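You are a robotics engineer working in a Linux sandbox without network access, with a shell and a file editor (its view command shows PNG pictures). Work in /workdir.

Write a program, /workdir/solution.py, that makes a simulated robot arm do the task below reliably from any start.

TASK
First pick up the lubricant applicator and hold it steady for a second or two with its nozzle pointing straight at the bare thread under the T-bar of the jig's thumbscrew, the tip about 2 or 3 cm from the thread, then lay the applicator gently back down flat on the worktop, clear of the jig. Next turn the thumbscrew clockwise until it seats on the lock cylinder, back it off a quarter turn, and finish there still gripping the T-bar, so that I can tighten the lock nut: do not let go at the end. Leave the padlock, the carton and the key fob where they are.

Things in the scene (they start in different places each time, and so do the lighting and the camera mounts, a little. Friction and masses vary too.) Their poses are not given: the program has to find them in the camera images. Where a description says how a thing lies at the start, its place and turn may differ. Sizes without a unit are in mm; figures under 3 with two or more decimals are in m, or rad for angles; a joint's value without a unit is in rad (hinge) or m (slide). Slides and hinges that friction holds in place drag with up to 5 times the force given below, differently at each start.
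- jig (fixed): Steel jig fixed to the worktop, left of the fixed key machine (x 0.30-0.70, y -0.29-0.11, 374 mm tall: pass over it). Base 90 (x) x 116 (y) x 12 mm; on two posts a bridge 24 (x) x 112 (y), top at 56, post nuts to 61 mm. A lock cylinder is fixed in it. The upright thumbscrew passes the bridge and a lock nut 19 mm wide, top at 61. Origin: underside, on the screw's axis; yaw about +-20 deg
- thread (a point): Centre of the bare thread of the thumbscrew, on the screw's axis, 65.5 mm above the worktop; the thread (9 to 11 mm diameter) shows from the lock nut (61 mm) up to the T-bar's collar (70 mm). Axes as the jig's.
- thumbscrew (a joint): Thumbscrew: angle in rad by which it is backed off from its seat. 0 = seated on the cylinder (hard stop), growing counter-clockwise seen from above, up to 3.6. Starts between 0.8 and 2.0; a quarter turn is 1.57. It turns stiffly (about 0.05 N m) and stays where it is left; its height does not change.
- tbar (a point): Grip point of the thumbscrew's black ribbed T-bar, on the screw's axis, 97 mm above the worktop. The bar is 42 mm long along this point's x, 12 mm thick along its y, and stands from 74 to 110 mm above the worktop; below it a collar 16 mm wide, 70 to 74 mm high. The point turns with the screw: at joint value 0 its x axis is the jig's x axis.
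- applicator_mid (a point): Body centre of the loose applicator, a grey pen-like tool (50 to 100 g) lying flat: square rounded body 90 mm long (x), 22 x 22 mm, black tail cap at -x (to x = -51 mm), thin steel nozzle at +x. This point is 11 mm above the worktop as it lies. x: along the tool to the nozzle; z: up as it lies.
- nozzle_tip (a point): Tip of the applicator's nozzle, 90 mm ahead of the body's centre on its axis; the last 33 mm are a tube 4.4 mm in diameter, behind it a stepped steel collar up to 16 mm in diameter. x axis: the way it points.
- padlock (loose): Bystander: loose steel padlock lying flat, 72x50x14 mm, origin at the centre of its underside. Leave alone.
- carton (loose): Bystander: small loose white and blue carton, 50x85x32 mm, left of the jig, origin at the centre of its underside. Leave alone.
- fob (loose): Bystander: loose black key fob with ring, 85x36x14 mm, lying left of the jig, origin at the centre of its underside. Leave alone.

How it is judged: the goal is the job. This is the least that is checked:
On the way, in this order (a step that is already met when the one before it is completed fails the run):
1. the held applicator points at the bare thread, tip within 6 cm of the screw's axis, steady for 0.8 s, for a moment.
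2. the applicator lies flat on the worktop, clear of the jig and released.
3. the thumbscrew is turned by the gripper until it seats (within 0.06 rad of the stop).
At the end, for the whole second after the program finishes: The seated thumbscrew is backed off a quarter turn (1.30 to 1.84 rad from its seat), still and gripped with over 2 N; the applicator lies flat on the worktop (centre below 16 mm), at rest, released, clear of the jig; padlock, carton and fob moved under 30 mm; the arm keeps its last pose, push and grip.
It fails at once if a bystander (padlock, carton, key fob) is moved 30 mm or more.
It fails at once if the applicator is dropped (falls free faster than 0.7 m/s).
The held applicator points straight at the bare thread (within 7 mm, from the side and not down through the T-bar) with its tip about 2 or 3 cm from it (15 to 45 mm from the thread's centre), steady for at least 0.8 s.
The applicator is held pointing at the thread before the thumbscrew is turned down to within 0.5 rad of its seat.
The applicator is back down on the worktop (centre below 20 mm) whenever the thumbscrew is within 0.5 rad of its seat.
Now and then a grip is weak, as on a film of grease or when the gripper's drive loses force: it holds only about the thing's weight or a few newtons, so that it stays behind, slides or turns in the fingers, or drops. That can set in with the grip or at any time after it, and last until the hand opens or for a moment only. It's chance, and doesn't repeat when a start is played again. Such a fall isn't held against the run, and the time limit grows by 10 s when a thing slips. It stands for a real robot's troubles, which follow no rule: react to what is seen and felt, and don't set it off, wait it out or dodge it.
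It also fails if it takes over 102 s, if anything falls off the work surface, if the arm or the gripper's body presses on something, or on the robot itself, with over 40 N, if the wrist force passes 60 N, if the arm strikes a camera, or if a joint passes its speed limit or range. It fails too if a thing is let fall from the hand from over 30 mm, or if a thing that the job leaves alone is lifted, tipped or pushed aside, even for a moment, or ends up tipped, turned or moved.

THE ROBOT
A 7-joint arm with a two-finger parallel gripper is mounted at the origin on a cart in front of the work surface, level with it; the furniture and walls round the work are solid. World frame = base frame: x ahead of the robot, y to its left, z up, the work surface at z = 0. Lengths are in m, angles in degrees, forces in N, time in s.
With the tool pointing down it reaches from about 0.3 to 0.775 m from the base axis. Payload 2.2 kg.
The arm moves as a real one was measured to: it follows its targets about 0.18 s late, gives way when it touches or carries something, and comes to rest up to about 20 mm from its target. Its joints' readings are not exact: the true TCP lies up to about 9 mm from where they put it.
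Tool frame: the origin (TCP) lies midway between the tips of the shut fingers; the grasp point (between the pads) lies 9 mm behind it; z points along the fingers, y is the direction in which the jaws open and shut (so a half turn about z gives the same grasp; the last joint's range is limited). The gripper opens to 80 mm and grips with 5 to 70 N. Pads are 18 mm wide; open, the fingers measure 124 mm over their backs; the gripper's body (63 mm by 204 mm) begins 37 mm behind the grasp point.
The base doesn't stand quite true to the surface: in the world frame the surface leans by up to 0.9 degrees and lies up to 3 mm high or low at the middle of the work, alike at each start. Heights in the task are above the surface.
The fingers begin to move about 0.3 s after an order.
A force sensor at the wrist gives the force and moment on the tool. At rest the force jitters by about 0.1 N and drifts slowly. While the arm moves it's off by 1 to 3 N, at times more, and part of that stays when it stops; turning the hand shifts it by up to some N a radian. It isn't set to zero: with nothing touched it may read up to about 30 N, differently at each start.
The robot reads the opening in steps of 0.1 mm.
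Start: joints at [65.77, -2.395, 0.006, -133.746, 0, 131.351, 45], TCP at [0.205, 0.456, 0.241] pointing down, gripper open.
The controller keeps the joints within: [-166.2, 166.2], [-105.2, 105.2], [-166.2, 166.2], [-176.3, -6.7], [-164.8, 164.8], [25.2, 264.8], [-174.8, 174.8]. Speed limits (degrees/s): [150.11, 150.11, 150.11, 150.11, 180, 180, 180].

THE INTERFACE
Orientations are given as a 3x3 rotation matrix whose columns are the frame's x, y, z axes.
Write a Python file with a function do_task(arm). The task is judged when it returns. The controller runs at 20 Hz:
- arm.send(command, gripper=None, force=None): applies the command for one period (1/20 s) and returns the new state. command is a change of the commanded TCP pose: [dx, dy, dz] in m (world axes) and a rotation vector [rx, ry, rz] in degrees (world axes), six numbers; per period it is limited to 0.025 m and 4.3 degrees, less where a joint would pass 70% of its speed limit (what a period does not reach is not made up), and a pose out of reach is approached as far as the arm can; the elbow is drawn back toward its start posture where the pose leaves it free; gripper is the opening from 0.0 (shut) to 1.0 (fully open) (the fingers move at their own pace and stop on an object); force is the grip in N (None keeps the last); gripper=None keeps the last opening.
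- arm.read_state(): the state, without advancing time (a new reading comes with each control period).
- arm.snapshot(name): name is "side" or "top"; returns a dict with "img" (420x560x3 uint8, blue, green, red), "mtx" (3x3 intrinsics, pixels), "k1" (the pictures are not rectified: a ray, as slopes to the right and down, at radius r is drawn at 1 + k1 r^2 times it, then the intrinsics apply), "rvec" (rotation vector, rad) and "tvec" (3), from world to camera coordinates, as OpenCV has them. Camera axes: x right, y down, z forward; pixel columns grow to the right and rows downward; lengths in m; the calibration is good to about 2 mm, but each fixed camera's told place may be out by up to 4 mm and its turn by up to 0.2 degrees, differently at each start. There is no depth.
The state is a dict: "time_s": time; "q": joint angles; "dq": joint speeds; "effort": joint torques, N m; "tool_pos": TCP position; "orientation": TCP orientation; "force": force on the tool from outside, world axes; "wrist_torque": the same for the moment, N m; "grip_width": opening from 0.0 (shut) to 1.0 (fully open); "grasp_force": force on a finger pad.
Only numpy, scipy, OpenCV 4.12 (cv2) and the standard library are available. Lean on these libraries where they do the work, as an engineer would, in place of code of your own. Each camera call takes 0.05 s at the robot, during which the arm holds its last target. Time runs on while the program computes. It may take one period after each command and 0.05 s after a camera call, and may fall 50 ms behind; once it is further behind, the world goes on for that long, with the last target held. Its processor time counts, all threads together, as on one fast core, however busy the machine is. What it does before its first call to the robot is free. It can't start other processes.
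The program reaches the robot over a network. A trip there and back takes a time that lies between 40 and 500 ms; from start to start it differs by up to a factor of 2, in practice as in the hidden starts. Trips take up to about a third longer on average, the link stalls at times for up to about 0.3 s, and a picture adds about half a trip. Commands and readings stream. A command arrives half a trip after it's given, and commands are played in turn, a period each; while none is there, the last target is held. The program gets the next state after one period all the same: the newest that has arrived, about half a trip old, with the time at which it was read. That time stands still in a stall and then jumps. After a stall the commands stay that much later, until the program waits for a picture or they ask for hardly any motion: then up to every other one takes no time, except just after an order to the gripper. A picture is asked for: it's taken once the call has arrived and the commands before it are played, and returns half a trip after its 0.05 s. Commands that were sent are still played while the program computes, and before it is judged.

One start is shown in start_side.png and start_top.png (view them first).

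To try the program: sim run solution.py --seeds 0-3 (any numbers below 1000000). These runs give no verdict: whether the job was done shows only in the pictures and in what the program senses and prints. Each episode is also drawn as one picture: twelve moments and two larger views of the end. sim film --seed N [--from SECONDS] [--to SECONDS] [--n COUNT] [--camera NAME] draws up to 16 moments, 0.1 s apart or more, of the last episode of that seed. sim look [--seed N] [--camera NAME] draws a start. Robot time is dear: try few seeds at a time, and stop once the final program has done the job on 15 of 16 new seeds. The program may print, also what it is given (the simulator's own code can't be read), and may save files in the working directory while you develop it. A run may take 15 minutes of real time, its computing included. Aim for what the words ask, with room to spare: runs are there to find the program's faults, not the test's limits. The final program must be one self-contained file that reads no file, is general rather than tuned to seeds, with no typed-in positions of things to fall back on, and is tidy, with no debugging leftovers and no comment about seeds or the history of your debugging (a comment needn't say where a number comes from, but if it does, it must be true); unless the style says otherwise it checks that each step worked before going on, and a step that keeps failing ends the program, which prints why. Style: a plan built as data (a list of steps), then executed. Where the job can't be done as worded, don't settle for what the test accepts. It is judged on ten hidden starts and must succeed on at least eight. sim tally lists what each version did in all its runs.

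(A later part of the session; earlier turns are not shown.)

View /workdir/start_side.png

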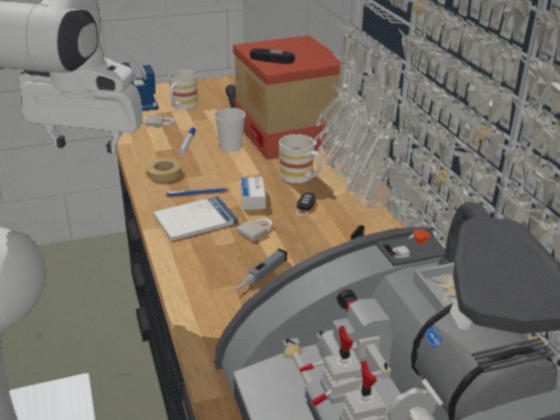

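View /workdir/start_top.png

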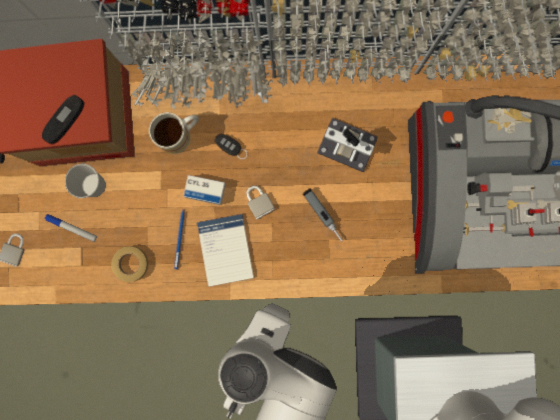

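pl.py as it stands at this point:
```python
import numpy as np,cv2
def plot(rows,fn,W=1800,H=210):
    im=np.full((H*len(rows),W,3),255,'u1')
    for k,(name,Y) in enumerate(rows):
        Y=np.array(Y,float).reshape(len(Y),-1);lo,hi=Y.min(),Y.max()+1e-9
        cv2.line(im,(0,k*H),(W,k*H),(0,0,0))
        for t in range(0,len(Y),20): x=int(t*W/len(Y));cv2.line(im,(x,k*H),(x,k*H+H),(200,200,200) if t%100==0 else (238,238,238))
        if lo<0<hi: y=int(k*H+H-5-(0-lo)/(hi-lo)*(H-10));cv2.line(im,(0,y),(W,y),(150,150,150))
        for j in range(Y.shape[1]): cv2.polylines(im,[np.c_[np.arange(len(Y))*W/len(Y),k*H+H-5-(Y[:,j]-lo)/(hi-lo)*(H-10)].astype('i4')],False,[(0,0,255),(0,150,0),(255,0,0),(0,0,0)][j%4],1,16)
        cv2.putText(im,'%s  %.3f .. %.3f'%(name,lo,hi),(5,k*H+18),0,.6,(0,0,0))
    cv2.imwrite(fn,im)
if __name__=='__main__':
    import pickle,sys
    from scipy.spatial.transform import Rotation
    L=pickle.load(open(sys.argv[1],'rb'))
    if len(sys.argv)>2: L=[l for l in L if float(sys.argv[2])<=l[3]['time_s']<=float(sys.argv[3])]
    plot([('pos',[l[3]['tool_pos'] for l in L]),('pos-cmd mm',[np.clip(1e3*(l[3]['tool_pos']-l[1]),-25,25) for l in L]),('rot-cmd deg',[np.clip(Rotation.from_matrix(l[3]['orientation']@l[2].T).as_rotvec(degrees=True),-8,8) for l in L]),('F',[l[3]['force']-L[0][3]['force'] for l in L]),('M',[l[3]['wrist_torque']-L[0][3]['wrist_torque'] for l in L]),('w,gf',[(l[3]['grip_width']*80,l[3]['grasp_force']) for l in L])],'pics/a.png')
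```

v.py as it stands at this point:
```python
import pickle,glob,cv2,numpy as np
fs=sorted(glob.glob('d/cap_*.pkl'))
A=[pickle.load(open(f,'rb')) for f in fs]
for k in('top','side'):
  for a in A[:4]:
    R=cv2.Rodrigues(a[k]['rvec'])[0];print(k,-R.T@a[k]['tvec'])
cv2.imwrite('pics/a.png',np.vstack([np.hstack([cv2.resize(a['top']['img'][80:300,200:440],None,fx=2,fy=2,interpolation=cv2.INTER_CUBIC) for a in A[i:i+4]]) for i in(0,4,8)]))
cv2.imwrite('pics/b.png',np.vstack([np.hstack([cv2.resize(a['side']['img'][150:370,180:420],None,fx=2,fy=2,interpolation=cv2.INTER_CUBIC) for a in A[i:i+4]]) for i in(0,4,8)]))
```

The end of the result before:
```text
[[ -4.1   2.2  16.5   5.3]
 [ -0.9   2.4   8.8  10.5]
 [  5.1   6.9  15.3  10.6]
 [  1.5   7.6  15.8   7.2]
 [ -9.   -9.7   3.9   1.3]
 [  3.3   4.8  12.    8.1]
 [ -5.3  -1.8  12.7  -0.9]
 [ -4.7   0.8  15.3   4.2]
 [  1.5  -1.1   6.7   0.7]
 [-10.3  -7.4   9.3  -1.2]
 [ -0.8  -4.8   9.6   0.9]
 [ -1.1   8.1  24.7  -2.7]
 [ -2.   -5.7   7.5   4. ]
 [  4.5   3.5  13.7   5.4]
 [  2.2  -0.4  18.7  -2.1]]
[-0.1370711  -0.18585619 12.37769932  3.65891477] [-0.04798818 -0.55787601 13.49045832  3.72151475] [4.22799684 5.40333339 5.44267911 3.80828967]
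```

```bash
cd /workdir; cat > p1.py <<'E'
"""Point the lubricant applicator at the jig's thread, lay it down, then seat the
thumbscrew, back it off a quarter turn and keep hold of it.

Units are m, rad, N and s. A pose is (x, y, z, yaw, roll, pitch) of the TCP, with the
tool pointing down at roll = pitch = 0. Poses are planned in the frame that the top camera
sees; Robot.offset converts them to the arm's own readings.
"""
from collections import deque
from itertools import product

import cv2
import numpy as np
from scipy.ndimage import uniform_filter1d
from scipy.optimize import least_squares
from scipy.spatial.transform import Rotation
from scipy.special import expit

PERIOD = 0.05
UP = np.array([0.0, 0.0, 1.0])

# The cell.
LEAN = np.array([0.013, 0.005])     # slope of the worktop, measured with the two cameras
LEVEL_AT = np.array([0.45, 0.35])   # where the worktop is at z = 0
FRONT_EDGE = 0.293                  # x of the worktop's front edge
MACHINE_SIDE = 0.107                # y of the key machine's left side
LOW_THINGS = 0.033                  # height of the tallest bystander

# The applicator: radius of each section (from, to, radius) along its axis.
SECTIONS = ((-0.051, 0.045, 0.011), (0.045, 0.051, 0.008),
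            (0.051, 0.057, 0.0055), (0.057, 0.090, 0.0022))
TAIL, TIP = -0.051, 0.090
BODY_WIDTH = 0.022
AXIS_HEIGHT = BODY_WIDTH / 2

# The thumbscrew.
THREAD_HEIGHT = 0.0655
BAR_HEIGHT, BAR_LENGTH, BAR_THICKNESS = 0.097, 0.042, 0.012

# The gripper.
FULL_OPENING = 0.080
PAD_DEPTH = 0.009                   # from the TCP back to the grasp point


class StepFailed(Exception):
    """A step's check did not pass."""


# ---------------------------------------------------------------- geometry

def worktop(x, y):
    return LEAN[0] * (x - LEVEL_AT[0]) + LEAN[1] * (y - LEVEL_AT[1])


def above(xy, height):
    return np.array([xy[0], xy[1], worktop(xy[0], xy[1]) + height])


def rot_z(angle):
    c, s = np.cos(angle), np.sin(angle)
    return np.array([[c, -s, 0], [s, c, 0], [0, 0, 1]])


def wrap(angle):
    return (angle + np.pi) % (2 * np.pi) - np.pi


def attitude(pose):
    """Axes of the hand: x across the pads, y along the jaws' travel, z from fingers to wrist."""
    return Rotation.from_euler("ZXY", pose[3:]).as_matrix()


def level_pose(position, yaw):
    return np.r_[position, yaw, 0.0, 0.0]


def raised(pose, height):
    return pose + np.r_[height * UP, 0, 0, 0]


# ---------------------------------------------------------------- vision

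CELL = 0.002


def worktop_grid(x0, x1, y0, y1, height=0.0):
    x, y = np.meshgrid(np.arange(x0, x1, CELL), np.arange(y0, y1, CELL), indexing="ij")
    return np.dstack([x, y, worktop(x, y) + height])


MAP = worktop_grid(0.22, 0.78, 0.04, 0.68, AXIS_HEIGHT)
ON_BENCH = (MAP[..., 0] > FRONT_EDGE + 0.01) & (MAP[..., 0] < 0.74) & (MAP[..., 1] > MACHINE_SIDE + 0.01)


class View:
    """A picture with its calibration, and two layers that do not depend on the lighting:
    `light` (1 = as bright as the wood) and `grey` (0 = wood, 1 = colourless)."""

    def __init__(self, shot, shift=0.0):
        self.mtx = np.asarray(shot["mtx"], float)
        self.k1 = float(shot["k1"])
        self.rot = cv2.Rodrigues(np.asarray(shot["rvec"], float))[0]
        self.eye = -self.rot.T @ np.ravel(shot["tvec"]) + shift
        blue, green, red = cv2.split(shot["img"].astype(np.float32))
        warmth = (red - blue) / (red + blue + 20)
        brightness = (blue + green + red + 3) / 3
        coarse = MAP[40:260:4, 40::4]
        warmths = self.sample(warmth, coarse)
        wood = warmths > 0.6 * np.percentile(warmths, 90)
        self.grey = np.clip(1 - 1.25 * warmth / float(np.median(warmths[wood])), 0, 1)
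        self.light = brightness / float(np.median(self.sample(brightness, coarse)[wood]))

    def project(self, points):
        cam = (points - self.eye) @ self.rot.T
        slope = cam[..., :2] / cam[..., 2:]
        slope = slope * (1 + self.k1 * (slope ** 2).sum(-1, keepdims=True))
        return slope * np.diag(self.mtx)[:2] + self.mtx[:2, 2]

    def sample(self, layer, grid):
        return cv2.remap(layer, self.project(grid).astype(np.float32), None,
                         cv2.INTER_LINEAR, borderMode=cv2.BORDER_REPLICATE)

    def pixels_near(self, points, margin):
        """Indices and rays of the pixels within `margin` pixels of the points' hull."""
        mask = np.zeros(self.grey.shape, np.uint8)
        hull = cv2.convexHull(np.round(self.project(np.array(points))).astype(np.int32))
        cv2.fillConvexPoly(mask, hull, 1)
        cv2.polylines(mask, [hull], True, 1, 2 * margin)
        rows, cols = np.nonzero(mask)
        slopes = cv2.undistortPoints(np.c_[cols, rows].astype(float)[:, None], self.mtx,
                                     np.array([self.k1, 0, 0, 0]))[:, 0]
        rays = np.c_[slopes, np.ones(len(rows))] @ self.rot
        return (rows, cols), rays / np.linalg.norm(rays, axis=1, keepdims=True)


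def box(x, y, half_x, half_y, blur=0.0007):
    return expit((half_x - abs(x)) / blur) * expit((half_y - abs(y)) / blur)


def disc(x, y, radius, blur=0.0007):
    return expit((radius - np.hypot(x, y)) / blur)


def robust_fit(residual, start, scale, outlier):
    return least_squares(residual, start, x_scale=scale, loss="soft_l1", f_scale=outlier,
                         xtol=1e-4, ftol=1e-4, max_nfev=20)


def best_match(layers, templates, angles):
    """(x, y, angle) on MAP at which the templates, functions of (x, y), fit the layers best."""
    span = np.arange(-50, 51) * CELL
    kernels = [t(*np.meshgrid(span, span, indexing="ij")).astype(np.float32) for t in templates]
    best = (-np.inf,)
    for angle in angles:
        turn = cv2.getRotationMatrix2D((50, 50), np.degrees(angle), 1)
        score = sum(cv2.filter2D(layer, -1, cv2.warpAffine(kernel, turn, kernel.shape))
                    for layer, kernel in zip(layers, kernels))
        cell = np.unravel_index(np.argmax(score), score.shape)
        best = max(best, (score[cell], *MAP[cell][:2], angle))
    return np.array(best[1:])


class Jig:
    """The jig's place and yaw and its T-bar's yaw, found by fitting a layered drawing of it."""

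    def __init__(self, view):
        def dark_base(x, y):
            base = box(x, y, 0.045, 0.058)
            steel = np.maximum(box(x, y, 0.014, 0.060), box(x, y, 0.034, 0.023))
            return base * (1 - steel) - (box(x, y, 0.055, 0.068) - base)

        dark = view.sample(view.grey * np.clip(1.3 - view.light, 0, 1), MAP) * ON_BENCH
        rough = best_match([dark], [dark_base], np.radians(np.arange(-54, 55, 6)))
        corners = [above(rough, z) + rot_z(rough[2]) @ [x, y, 0]
                   for x, y, z in product((-0.045, 0.045), (-0.058, 0.058), (0, 0.056))]
        pixels, rays = view.pixels_near(corners, 3)
        seen = np.c_[view.light[pixels], view.grey[pixels]]

        def residual(params):
            share = np.ones((len(rays), 1))
            for cover in self.layers(view.eye, rays, params):
                share = np.c_[share * (1 - cover[:, None]), cover]
            normal = share.T @ share + 1e-6 * np.eye(share.shape[1])
            return (share @ np.linalg.solve(normal, share.T @ seen) - seen).ravel()

        start = min((np.r_[rough, turn] for turn in np.arange(0.6, 2.3, 0.2)),
                    key=lambda params: np.square(residual(params)).sum())
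        fit = robust_fit(residual, start, [0.001, 0.001, 0.02, 0.05], 0.15)
        if np.std(fit.fun) > 0.6 * np.std(seen - seen.mean(0)):
            raise StepFailed("the jig is not to be seen")
        self.xy, self.yaw, self.bar_yaw = fit.x[:2], fit.x[2], fit.x[2] + fit.x[3]

    @staticmethod
    def layers(eye, rays, params):
        """How much each part covers each ray, from the lowest part to the highest."""
        def at(height, yaw=params[2]):
            centre = above(params, height)
            hits = eye + rays * ((centre[2] - eye[2]) / rays[:, 2:])
            return ((hits - centre) @ rot_z(yaw)).T[:2]

        yield np.maximum(box(*at(0.012), 0.045, 0.058), box(*at(0), 0.045, 0.058))  # base
        x, y = at(0.014)
        yield disc(abs(x) - 0.034, abs(y) - 0.047, 0.005)                           # screws
        x, y = at(0.022)
        yield box(x, abs(y) - 0.0205, 0.034, 0.0025)                                # cradle
        yield box(*at(0.030), 0.030, 0.015)                                         # cylinder
        yield box(*at(0.055), 0.012, 0.056)                                         # bridge
        x, y = at(0.060)
        yield disc(x, abs(y) - 0.044, 0.0065)                                       # post nuts
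        yield np.max([box(*at(height, params[2] + params[3]), half, BAR_THICKNESS / 2)
                      for height, half in ((0.078, 0.014), (0.092, 0.021), (0.106, 0.019))], 0)

    def local(self, points):
        return (points - above(self.xy, 0)) @ rot_z(self.yaw)

    def base_distance(self, points):
        """Horizontal distance from the base plate."""
        return np.linalg.norm(np.maximum(abs(self.local(points)[..., :2]) - [0.045, 0.058], 0), axis=-1)


def applicator_cover(along, across):
    return sum(box(along - (a + b) / 2, across, (b - a) / 2, radius) for a, b, radius in SECTIONS)


def ray_coordinates(eye, rays, centre, axis):
    """Where each ray passes an axis: how far along it from `centre`, and how far to its side."""
    normal = np.cross(rays, axis)
    sine = np.linalg.norm(normal, axis=1)
    gap = eye - centre
    return (gap @ axis - (rays @ gap) * (rays @ axis)) / sine ** 2, normal @ gap / sine


def find_applicator(view, jig):
    """(x, y, heading) of the applicator lying on the worktop."""
    def outline(x, y):
        tool = applicator_cover(x, y)
        return np.where(x > 0.057, 3, 1) * tool - 0.9 * (box(x - 0.018, y, 0.080, 0.022) - tool)

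    def tail_cap(x, y):
        return 3 * box(x + 0.048, y, 0.004, 0.009) - 0.6 * box(x + 0.020, y, 0.020, 0.009)

    open_bench = ON_BENCH & (jig.base_distance(MAP) > 0.003)
    grey = np.where(open_bench, view.sample(view.grey, MAP), np.float32(0.3))
    dark = view.sample(np.clip(1.6 - 2.5 * view.light, 0, 1), MAP) * open_bench
    rough = best_match([grey, dark], [outline, tail_cap], np.radians(np.arange(0, 360, 8)))
    ends = [above(rough, AXIS_HEIGHT) + s * rot_z(rough[2])[:, 0] for s in (TAIL, TIP)]
    pixels, rays = view.pixels_near(ends, 9)
    hits = view.eye + rays * ((ends[0][2] - view.eye[2]) / rays[:, 2:])
    usable = jig.base_distance(hits) > 0.003

    def residual(params):
        place = ray_coordinates(view.eye, rays[usable], above(params, AXIS_HEIGHT), rot_z(params[2])[:, 0])
        return applicator_cover(*place) - view.grey[pixels][usable]

    fit = robust_fit(residual, rough, [0.001, 0.001, 0.02], 0.2)
    if np.sqrt(np.mean(fit.fun ** 2)) > 0.3:
        raise StepFailed("the applicator is not to be seen on the worktop")
    return fit.x


def side_camera_shift(top, side):
    """The move of the side camera that makes both cameras see the wood's pattern in one place."""
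    grid = worktop_grid(0.31, 0.62, 0.18, 0.54)
    wood = np.maximum(top.sample(top.grey, grid), side.sample(side.grey, grid)) < 0.3
    wood = cv2.erode(wood.astype(np.uint8), np.ones((9, 13), np.uint8)).astype(np.float32)
    weights = {size: cv2.GaussianBlur(wood, (0, 0), size) + 1e-6 for size in (1.2, 6)}

    def pattern(view, shift):
        shade = np.log(view.sample(view.light, grid - np.r_[shift, 0])) * wood
        fine, broad = (cv2.GaussianBlur(shade, (0, 0), size) / w for size, w in weights.items())
        return (fine - broad)[wood > 0]

    reference = pattern(top, (0, 0))

    def residual(shift):
        seen = pattern(side, shift)
        return seen * reference.std() / seen.std() - reference

    def jacobian(shift):
        return np.stack([residual(shift + d) - residual(shift - d) for d in 0.0005 * np.eye(2)], 1) / 0.001

    start = min(product((-0.006, 0, 0.006), repeat=2), key=lambda shift: abs(residual(shift)).sum())
    fit = least_squares(residual, start, jacobian, loss="soft_l1", f_scale=0.02, ftol=1e-3, max_nfev=10)
    return np.r_[fit.x, 0]


# ---------------------------------------------------------------- clearance

def column_points(centres, heights, spacing=0.012):
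    """Points up vertical columns that stand on the worktop."""
    heights = np.broadcast_to(heights, len(centres))
    depths = np.arange(0, heights.max(), spacing)
    column, level = np.nonzero(depths < heights[:, None])
    x, y = centres[column, 0], centres[column, 1]
    return np.c_[x, y, worktop(x, y) + heights[column] - depths[level]]


def box_distance(points, centre, half):
    excess = abs(points - centre) - half
    return np.linalg.norm(np.maximum(excess, 0), axis=1) + np.minimum(excess.max(1), 0)


class Obstacles:
    """All that stands on the worktop but the applicator, as points."""

    def __init__(self, view, jig, applicator):
        def patch(half_x, half_y, yaw, height):
            xs, ys = (np.linspace(-h, h, int(h / 0.005) + 2) for h in (half_x, half_y))
            flat = np.array(list(product(xs, ys))) @ rot_z(yaw)[:2, :2].T
            return column_points(jig.xy + flat, height)

        along, across, _ = np.moveaxis((MAP - above(applicator, 0)) @ rot_z(applicator[2]), -1, 0)
        tool = box(along - 0.02, across, 0.078, np.where(along > 0.062, 0.009, 0.017)) > 0.5
        things = (view.sample(view.grey, MAP) > 0.4) & ON_BENCH & ~tool & (jig.base_distance(MAP) > 0.012)
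        things = cv2.morphologyEx(things.astype(np.uint8), cv2.MORPH_OPEN, np.ones((2, 2), np.uint8))
        outlines = cv2.findContours(things, cv2.RETR_EXTERNAL, cv2.CHAIN_APPROX_NONE)[0]
        cells = np.vstack([np.empty((0, 2), int)] + [outline[::3, 0] for outline in outlines])
        wall_x = np.arange(0.33, 0.71, 0.012)
        self.points = np.vstack([
            column_points(MAP[cells[:, 1], cells[:, 0]], LOW_THINGS, 0.02),
            column_points(np.c_[wall_x, np.full_like(wall_x, MACHINE_SIDE)], 0.25, 0.02),
            patch(0.045, 0.058, jig.yaw, 0.012), patch(0.034, 0.023, jig.yaw, 0.040),
            patch(0.012, 0.056, jig.yaw, 0.061), patch(BAR_LENGTH / 2, BAR_THICKNESS / 2, jig.bar_yaw, 0.110)])

    def near(self, position, radius):
        return self.points[np.linalg.norm(self.points[:, :2] - position[:2], axis=1) < radius] - position

    def hand_clearance(self, pose, opening):
        points = self.near(pose[:3], 0.18) @ attitude(pose)
        parts = (((0, 0, 0.010), (0.009, opening / 2 + 0.012, 0.010)),    # fingertips
                 ((0, 0, 0.035), (0.011, opening / 2 + 0.022, 0.015)),    # fingers
                 ((0, 0, 0.088), (0.0315, 0.102, 0.042)),                 # body
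                 ((0, 0, 0.200), (0.060, 0.060, 0.070)))                  # wrist
        return min(box_distance(points, *part).min(initial=0.1) for part in parts)

    def applicator_clearance(self, centre, heading):
        points = self.near(centre, 0.16) @ rot_z(heading)
        return min(box_distance(points, ((a + b) / 2, 0, 0), ((b - a) / 2, radius, radius)).min(initial=0.1)
                   for a, b, radius in (SECTIONS[0], (0.045, TIP, 0.005)))


# ---------------------------------------------------------------- motion

class Robot:
    """Smooth motion of the arm, with feedback against the friction in its joints."""

    LAG = 7             # periods from a command to the reading that shows it
    GAIN = 0.08         # share of the tracking error taken up in a period
    FLIP = np.diag([1.0, -1.0, -1.0])

    def __init__(self, arm):
        self.arm = arm
        self.state = arm.read_state()
        self.offset = np.zeros(3)       # the arm's reading of a place less the cameras'
        self.bias = np.zeros(6)         # added to the planned pose to make the arm reach it
        self.pose = np.zeros(6)
        self.pose = self.measured()
        self.sent = self.pose.copy()
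        self.planned = deque([self.pose] * self.LAG, self.LAG)
        self.recent = deque([self.state], 5)

    def measured(self):
        angles = Rotation.from_matrix(self.state["orientation"] @ self.FLIP).as_euler("ZXY")
        angles[0] = self.pose[3] + wrap(angles[0] - self.pose[3])
        return np.r_[self.state["tool_pos"] - self.offset, angles]

    def mean(self, key):
        return np.mean([state[key] for state in self.recent], axis=0)

    @property
    def width(self):
        return self.state["grip_width"] * FULL_OPENING

    def set_offset(self, offset):
        """Change the offset without moving the arm."""
        self.pose = self.pose + np.r_[self.offset - offset, 0, 0, 0]
        self.planned.extend([self.pose] * self.LAG)
        self.offset = offset

    def step(self, pose=None, opening=None, force=None):
        if pose is not None:
            self.pose = np.array(pose, float)
        command = self.pose + self.bias + np.r_[self.offset, 0, 0, 0]
        turn = Rotation.from_matrix(attitude(command) @ attitude(self.sent).T).as_rotvec(degrees=True)
        self.state = self.arm.send(np.r_[command[:3] - self.sent[:3], turn],
                                   None if opening is None else opening / FULL_OPENING, force)
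        self.sent = command
        self.planned.append(self.pose)
        self.recent.append(self.state)

    def wait(self, seconds):
        for _ in range(round(seconds / PERIOD)):
            self.step()

    def correct(self, lever=np.zeros(3)):
        """Take up some of the error in yaw and in the place of a point fixed to the hand,
        leaving out the lag along the direction of travel. Returns the error in place."""
        due, now = self.planned[0], self.measured()
        error = due[:3] - now[:3] + (attitude(due) - attitude(now)) @ lever
        travel = self.pose[:3] - due[:3]
        sideways = error - travel * (travel @ error) / (travel @ travel + 0.001 ** 2)
        self.bias[:3] = np.clip(self.bias[:3] + self.GAIN * sideways, -0.025, 0.025)
        if abs(self.pose[3] - due[3]) < 0.01:
            self.bias[3] = np.clip(self.bias[3] + self.GAIN * (due[3] - now[3]), -0.1, 0.1)
        return error

    def path(self, waypoints, speed, turn_rate=1.3):
        """One pose a period through the waypoints, with start, corners and stop rounded."""
        points = np.array([self.pose, *waypoints])
        legs = np.diff(points, axis=0)
        seconds = np.maximum(np.linalg.norm(legs[:, :3], axis=1) / speed,
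                             np.linalg.norm(legs[:, 3:], axis=1) / turn_rate)
        knots = np.r_[0, np.cumsum(seconds + 1e-6)]
        times = np.arange(-4 * PERIOD, knots[-1] + 5 * PERIOD, PERIOD)
        poses = np.stack([np.interp(times, knots, column) for column in points.T], 1)
        return uniform_filter1d(poses, 9, axis=0, mode="nearest")

    def move(self, *waypoints, speed=0.25):
        for pose in self.path(waypoints, speed):
            self.bias *= 0.95
            self.step(pose)

    def creep(self, goal, speed, lever=np.zeros(3)):
        for pose in self.path([goal], speed):
            self.correct(lever)
            self.step(pose)

    def settle(self, tolerance, seconds, lever=np.zeros(3)):
        """Correct until the hand is within tolerance; says whether it got there."""
        good = 0
        for _ in range(round(seconds / PERIOD)):
            error = self.correct(lever)
            self.step()
            arrived = np.allclose(self.planned[0], self.pose)
            good = good + 1 if arrived and np.all(abs(error) < tolerance) else 0
            if good == 3:
                return True
        return False

    def lower_to_touch(self, lowest, speed, force):
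        """Go down until something pushes back; says whether anything did above `lowest`."""
        free = self.mean("force")[2]
        while self.measured()[2] > lowest and self.pose[2] > lowest - 0.03:
            self.correct()
            self.step(raised(self.pose, -speed * PERIOD))
            if min(state["force"][2] for state in list(self.recent)[-2:]) > free + force:
                self.step(raised(self.pose, speed * PERIOD * self.LAG))
                return True
        return False

    def grip(self, opening, force):
        """Order an opening and wait until the fingers have stopped."""
        self.step(opening=opening, force=force)
        self.wait(0.6)
        for _ in range(50):
            self.step()
            widths = [state["grip_width"] for state in self.recent]
            fresh = self.state["time_s"] - self.recent[0]["time_s"] > 0.1
            if fresh and np.ptp(widths) * FULL_OPENING < 0.0003:
                break
E
cat > logw.py <<'E'

import pickle
class _Log:
    def __init__(s,arm): s.a=arm;s.L=[];s.S=[];s.p=None
    def read_state(s): return s.a.read_state()
    def send(s,c,gripper=None,force=None):
        if s.p is None: st=s.a.read_state();s.p=st['tool_pos'].copy();s.R=st['orientation'].copy()
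        st=s.a.send(c,gripper,force);s.p=s.p+c[:3];s.R=Rotation.from_rotvec(c[3:],degrees=True).as_matrix()@s.R;s.L.append(('',s.p,s.R,st));return st
    def snapshot(s,n):
        r=s.a.snapshot(n);s.S.append((n,r,s.a.read_state(),len(s.L)));return r
_do=do_task
def do_task(arm):
    l=_Log(arm)
    try: _do(l)
    finally:
        i=int(abs(l.S[0][1]['tvec'].ravel()[0])*1e7);print('ID',i)
        pickle.dump(l.L,open('/workdir/d/L_%d.pkl'%i,'wb'));pickle.dump(l.S,open('/workdir/d/S_%d.pkl'%i,'wb'))
E
cat > x2.py <<'E'
def do_task(arm):
    top=View(arm.snapshot('top'));side=View(arm.snapshot('side'));jig=Jig(top);ap=find_applicator(top,jig)
    r=Robot(arm);r.step(opening=.055)
    h=np.radians(-15);turn=(ap[2]-h)%(2*np.pi);flip=turn>np.pi;yaw=h+turn%np.pi;f=np.pi*flip;sg=-1 if flip else 1
    g=level_pose(above(ap,0),yaw);print(jig.xy,ap,flip)
    r.move(raised(g,.15),raised(g,.045));print(r.settle(.003,2),r.state['time_s'])
    print(r.lower_to_touch(-.015,.025,3),r.state['time_s']);r.grip(0,40);print('grasp',r.measured()-g,r.width,r.state['grasp_force'],r.state['time_s'])
    r.move(raised(g,.09),level_pose([.35,.28,.09],h+f))
    for x,y,z,hd,t in[(.35,.28,.055,-15,0),(.35,.32,.055,-35,0),(.36,.25,.055,-15,20),(.46,.25,.065,-15,30)]:
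        r.move(np.r_[x,y,z,np.radians(hd)+f,0,-sg*np.radians(t)]);r.wait(.6);arm.snapshot('top');arm.snapshot('side')
    r.move(level_pose([.40,.28,.05],h+f));r.settle(.003,1);r.lower_to_touch(-.015,.025,3);r.grip(.05,10);print('rel',r.measured())
E
cat p1.py x2.py logw.py > e2.py; sim run e2.py --seeds 27;sim run e2.py --seeds 23
cat > sh.py <<'E'
import sys,pickle,cv2,numpy as np
from p1 import *
rows=[]
for i in sys.argv[1:]:
  S=pickle.load(open('d/S_%s.pkl'%i,'rb'))
  for nm in('top','side'):
    T=[]
    for n,s,st,k in [x for x in S[2:] if x[0]==nm][:5]:
      u=View(s).project(st['tool_pos']+[.04,0,0]);T.append(cv2.resize(cv2.getRectSubPix(s['img'],(120,100),tuple(np.round(u)+.5)),None,fx=3,fy=3,interpolation=cv2.INTER_CUBIC))
    rows.append(np.hstack(T+[np.zeros((300,360,3),'u1')]*(5-len(T))))
cv2.imwrite('pics/b.png',np.vstack(rows))
E
python3 sh.py 3723223 3681833; python3 pl.py d/L_3723223.pkl
```

View /workdir/pics/b.png

View /workdir/pics/a.png

```text
seed 27: ran (23.85 s, 0.28 s of it while the program computed)
  peaks (forces smoothed over 0.04 s; joint_speed as a share of its limit): {'wrist_N': 21.9, 'joint_speed': 0.66}
  printed:
    [0.65569163 0.29683154] [0.44889478 0.26255061 1.21059722] False
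    True 3.6333
    True 5.8833
    grasp [ 0.00470451 -0.00133875  0.00454889  0.01732406  0.00032245 -0.00303505] 0.021758012422360248 39.7095609313692 7.0417
    rel [ 0.40312715  0.27561855  0.0040276  -0.26430093 -0.01881169 -0.04595133]
    ID 3723223
seed 27 drawn, picture: /workdir/pics/film_46_27.png
1 run
seed 23: ran (25.52 s, 0.27 s of it while the program computed)
  peaks (forces smoothed over 0.04 s; joint_speed as a share of its limit): {'wrist_N': 18.73, 'joint_speed': 0.67}
  printed:
    [0.6350033  0.23122465] [0.43025644 0.28479578 3.64726642] True
    True 3.6417
    True 5.9
    grasp [ 0.0039197  -0.00376264  0.00401266  0.01285627 -0.00250576  0.00172597] 0.021758012422360248 39.61988606286468 6.975
    rel [0.4024442  0.279599   0.00374893 2.88124333 0.01050159 0.01286163]
    ID 3681833
seed 23 drawn, picture: /workdir/pics/film_47_23.png
1 run
```

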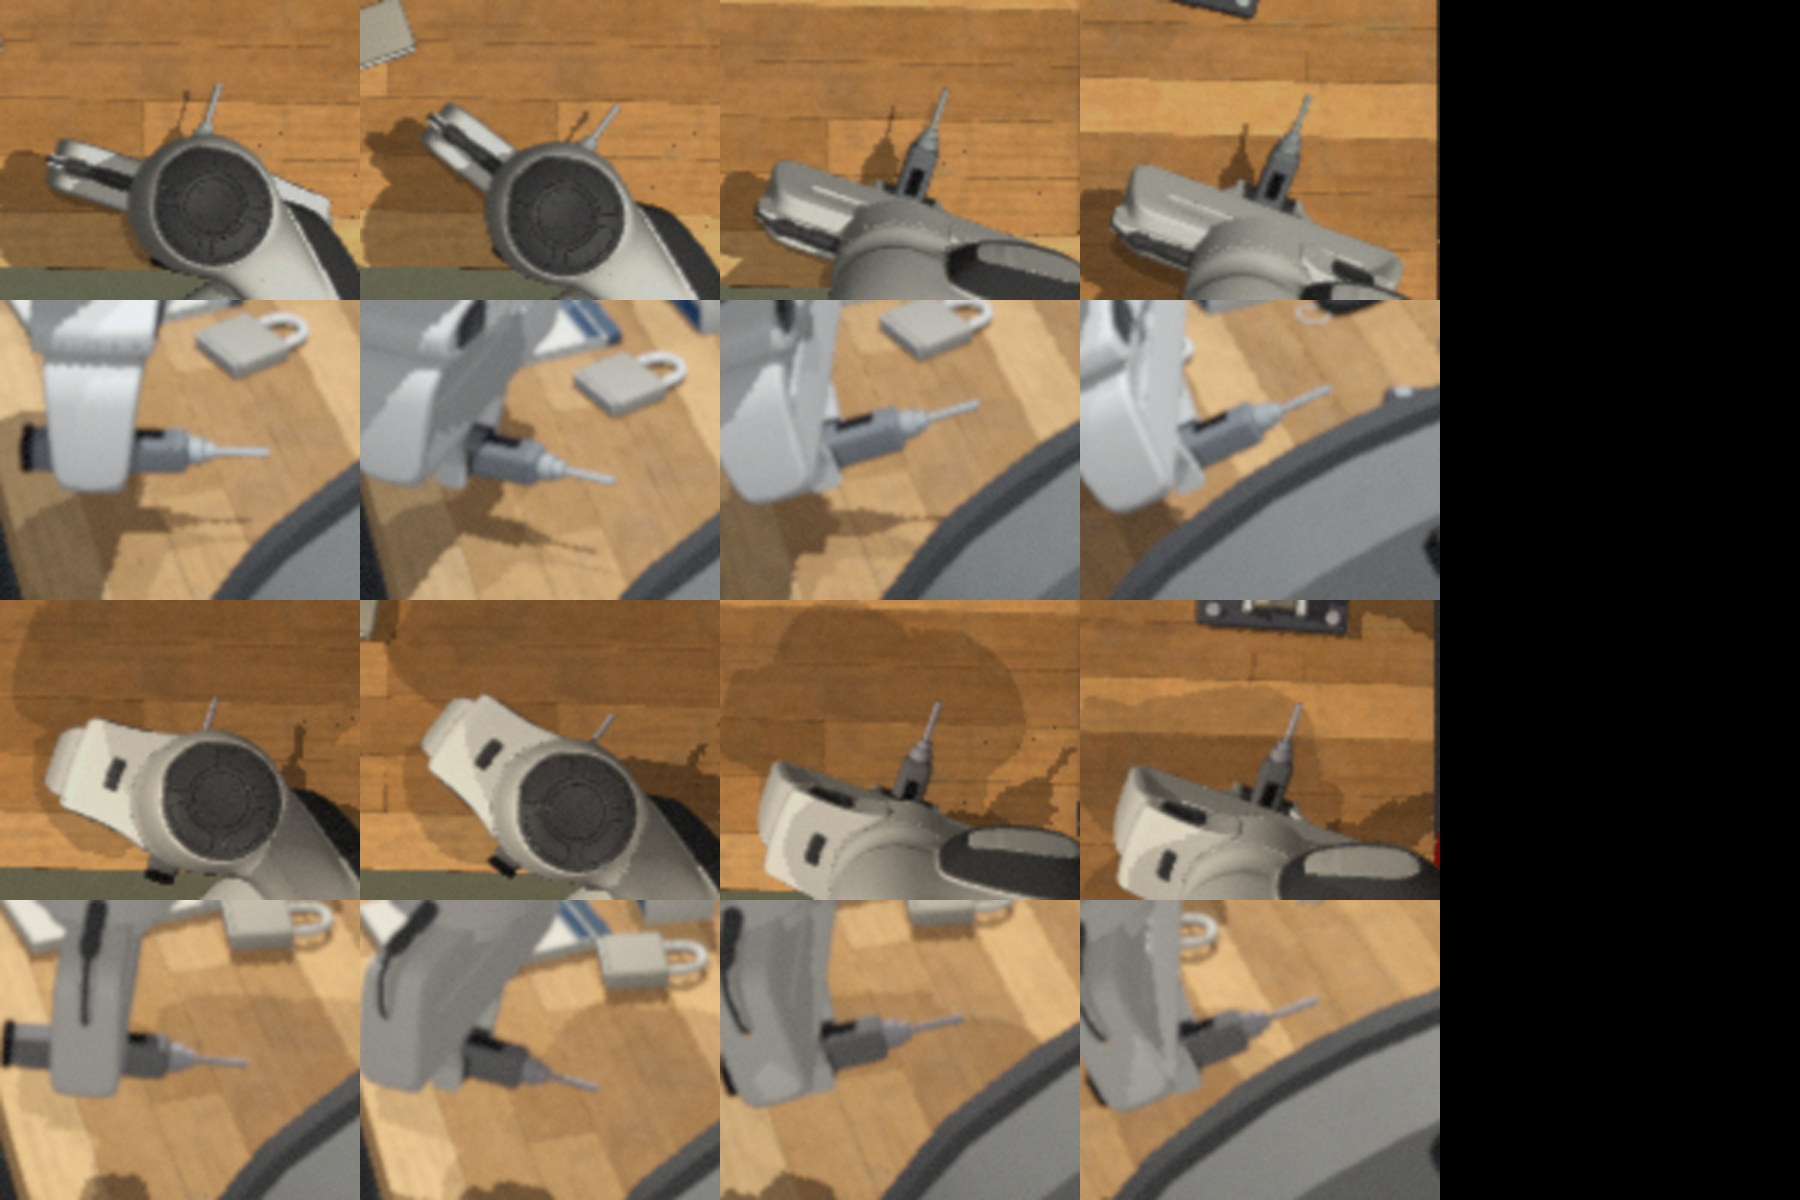

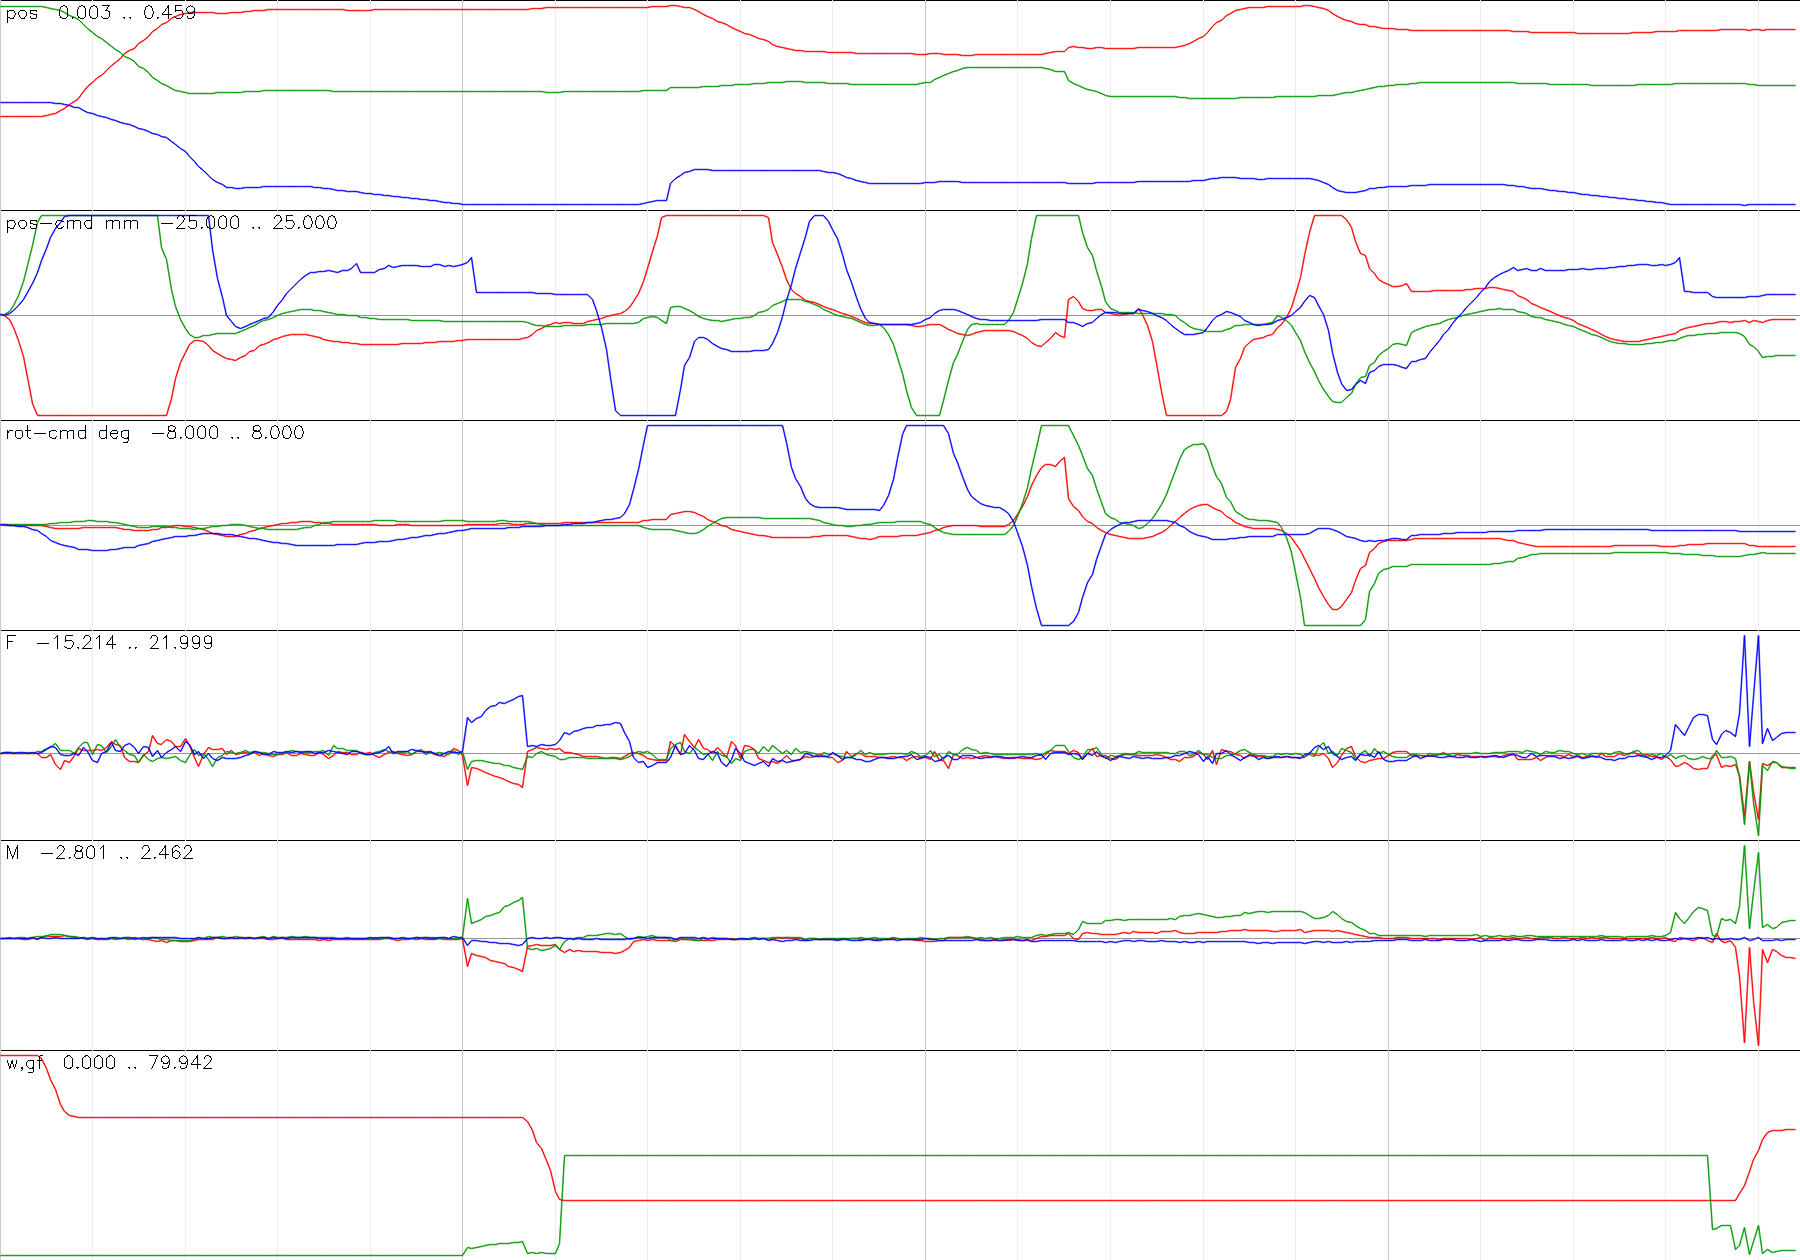

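```bash
cd /workdir; cat > p1b.py <<'E'
def sight_tip(view, tip, axis, length):
    """Find the nozzle's last `length` near its expected tip and axis.
    Returns the ray to the tip and the normal of the plane through the camera and the axis."""
    sight = (tip - view.eye) / np.linalg.norm(tip - view.eye)
    sideways = np.cross(sight, axis) / np.linalg.norm(np.cross(sight, axis))

    def moved(along, across, angle):
        return tip + along * axis + across * sideways, np.cos(angle) * axis + np.sin(angle) * sideways

    def strip(reach):
        return np.meshgrid(np.arange(-length - reach, 0.0081 + reach, 0.001),
                           np.arange(-0.008 - reach, 0.0081 + reach, 0.001), indexing="ij")

    along, across = strip(0)
    template = applicator_cover(along + TIP, across).astype(np.float32)
    along, across = strip(0.022)
    grey = view.sample(view.grey, tip + along[..., None] * axis + across[..., None] * sideways)
    row, col = np.unravel_index(np.argmax(cv2.matchTemplate(grey, template, cv2.TM_CCOEFF_NORMED)), (45, 45))
    rough = (row - 22) * 0.001, (col - 22) * 0.001, 0.0
    end = moved(*rough)[0]
    pixels, rays = view.pixels_near([end - (length - 0.006) * axis, end], 3)
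    seen = view.grey[pixels]

    def cover(params):
        along, across = ray_coordinates(view.eye, rays, *moved(*params))
        return applicator_cover(along + TIP, across)

    def residual(params):
        drawn = cover(params)
        return drawn * (drawn @ seen) / (drawn @ drawn + 1e-9) - seen

    fit = robust_fit(residual, rough, [0.001, 0.001, 0.03], 0.2)
    quality = np.corrcoef(cover(fit.x), seen)[0, 1]
    end, direction = moved(*fit.x)
    ray = (end - view.eye) / np.linalg.norm(end - view.eye)
    return ray, np.cross(ray, direction), quality


def find_nozzle(top, side, tip, hand_axes, axis):
    top_ray, _, q1 = sight_tip(top, tip, axis, 0.016)
    side_ray, normal, q2 = sight_tip(side, tip, axis, 0.042)
    reach = np.linalg.lstsq(np.c_[top_ray, -side_ray], side.eye - top.eye, rcond=None)[0]
    by_top, by_side = top.eye + reach[0] * top_ray, side.eye + reach[1] * side_ray
    direction = np.cross(normal, hand_axes[:, 1])
    direction *= np.sign(direction @ axis) / np.linalg.norm(direction)
    return by_top, direction, np.linalg.norm(by_top-by_side), q1, q2
E
cat > t6.py <<'E'
import pickle,sys,time
exec(open('p1.py').read());exec(open('p1b.py').read())
np.set_printoptions(suppress=True,precision=2)
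for i,sg in(('3723223',1),('3681833',-1)):
  S=pickle.load(open('d/S_%s.pkl'%i,'rb'));t=time.process_time();sh=side_camera_shift(View(S[0][1]),View(S[1][1]));print(sh*1e3,time.process_time()-t)
  for k in range(2,10,2):
    st=S[k+1][2];H=st['orientation']@Robot.FLIP;ax=sg*H[:,0];tip=st['tool_pos']+.09*ax+.011*H[:,2]
    t=time.process_time();p,d,gap,q1,q2=find_nozzle(View(S[k][1]),View(S[k+1][1],sh),tip,H,ax)
    print((p-tip)*1e3,np.degrees(d@H[:,2]).round(1),'%.1f %.2f %.2f %.2f'%(gap*1e3,q1,q2,time.process_time()-t),(S[k][2]['tool_pos']-st['tool_pos'])*1e3)
E
python3 t6.py
```

```text
[ 1.01 -3.37  0.  ] 0.47407011899999985
[-0.71 -8.67 -4.33] -2.0 0.8 0.99 0.98 0.27 [ 0.02 -0.03  0.02]
[-2.04 -8.71 -4.58] -1.8 1.0 0.99 0.98 0.14 [-0.03  0.03 -0.  ]
[ 3.19 -9.64 -0.56] -1.4 0.5 0.98 0.98 0.07 [ 0.09 -0.05  0.12]
[ 2.41 -9.8   0.08] -0.6 1.1 0.98 0.98 0.06 [-0.12 -0.27  0.33]
[ 3.7  -1.48  0.  ] 0.644745489
[-9.89 -4.   -7.9 ] -4.4 1.4 0.99 0.96 0.13 [-0.09  0.11  0.04]
[-8.98 -2.46 -7.5 ] -3.1 0.5 0.99 0.96 0.12 [-0.04  0.03  0.  ]
[-4.96 -5.63 -7.39] -3.4 1.7 0.99 0.97 0.12 [ 0.02 -0.    0.01]
[-3.9  -5.47 -7.75] -3.0 1.4 0.99 0.97 0.05 [ 0.01 -0.08 -0.05]
```

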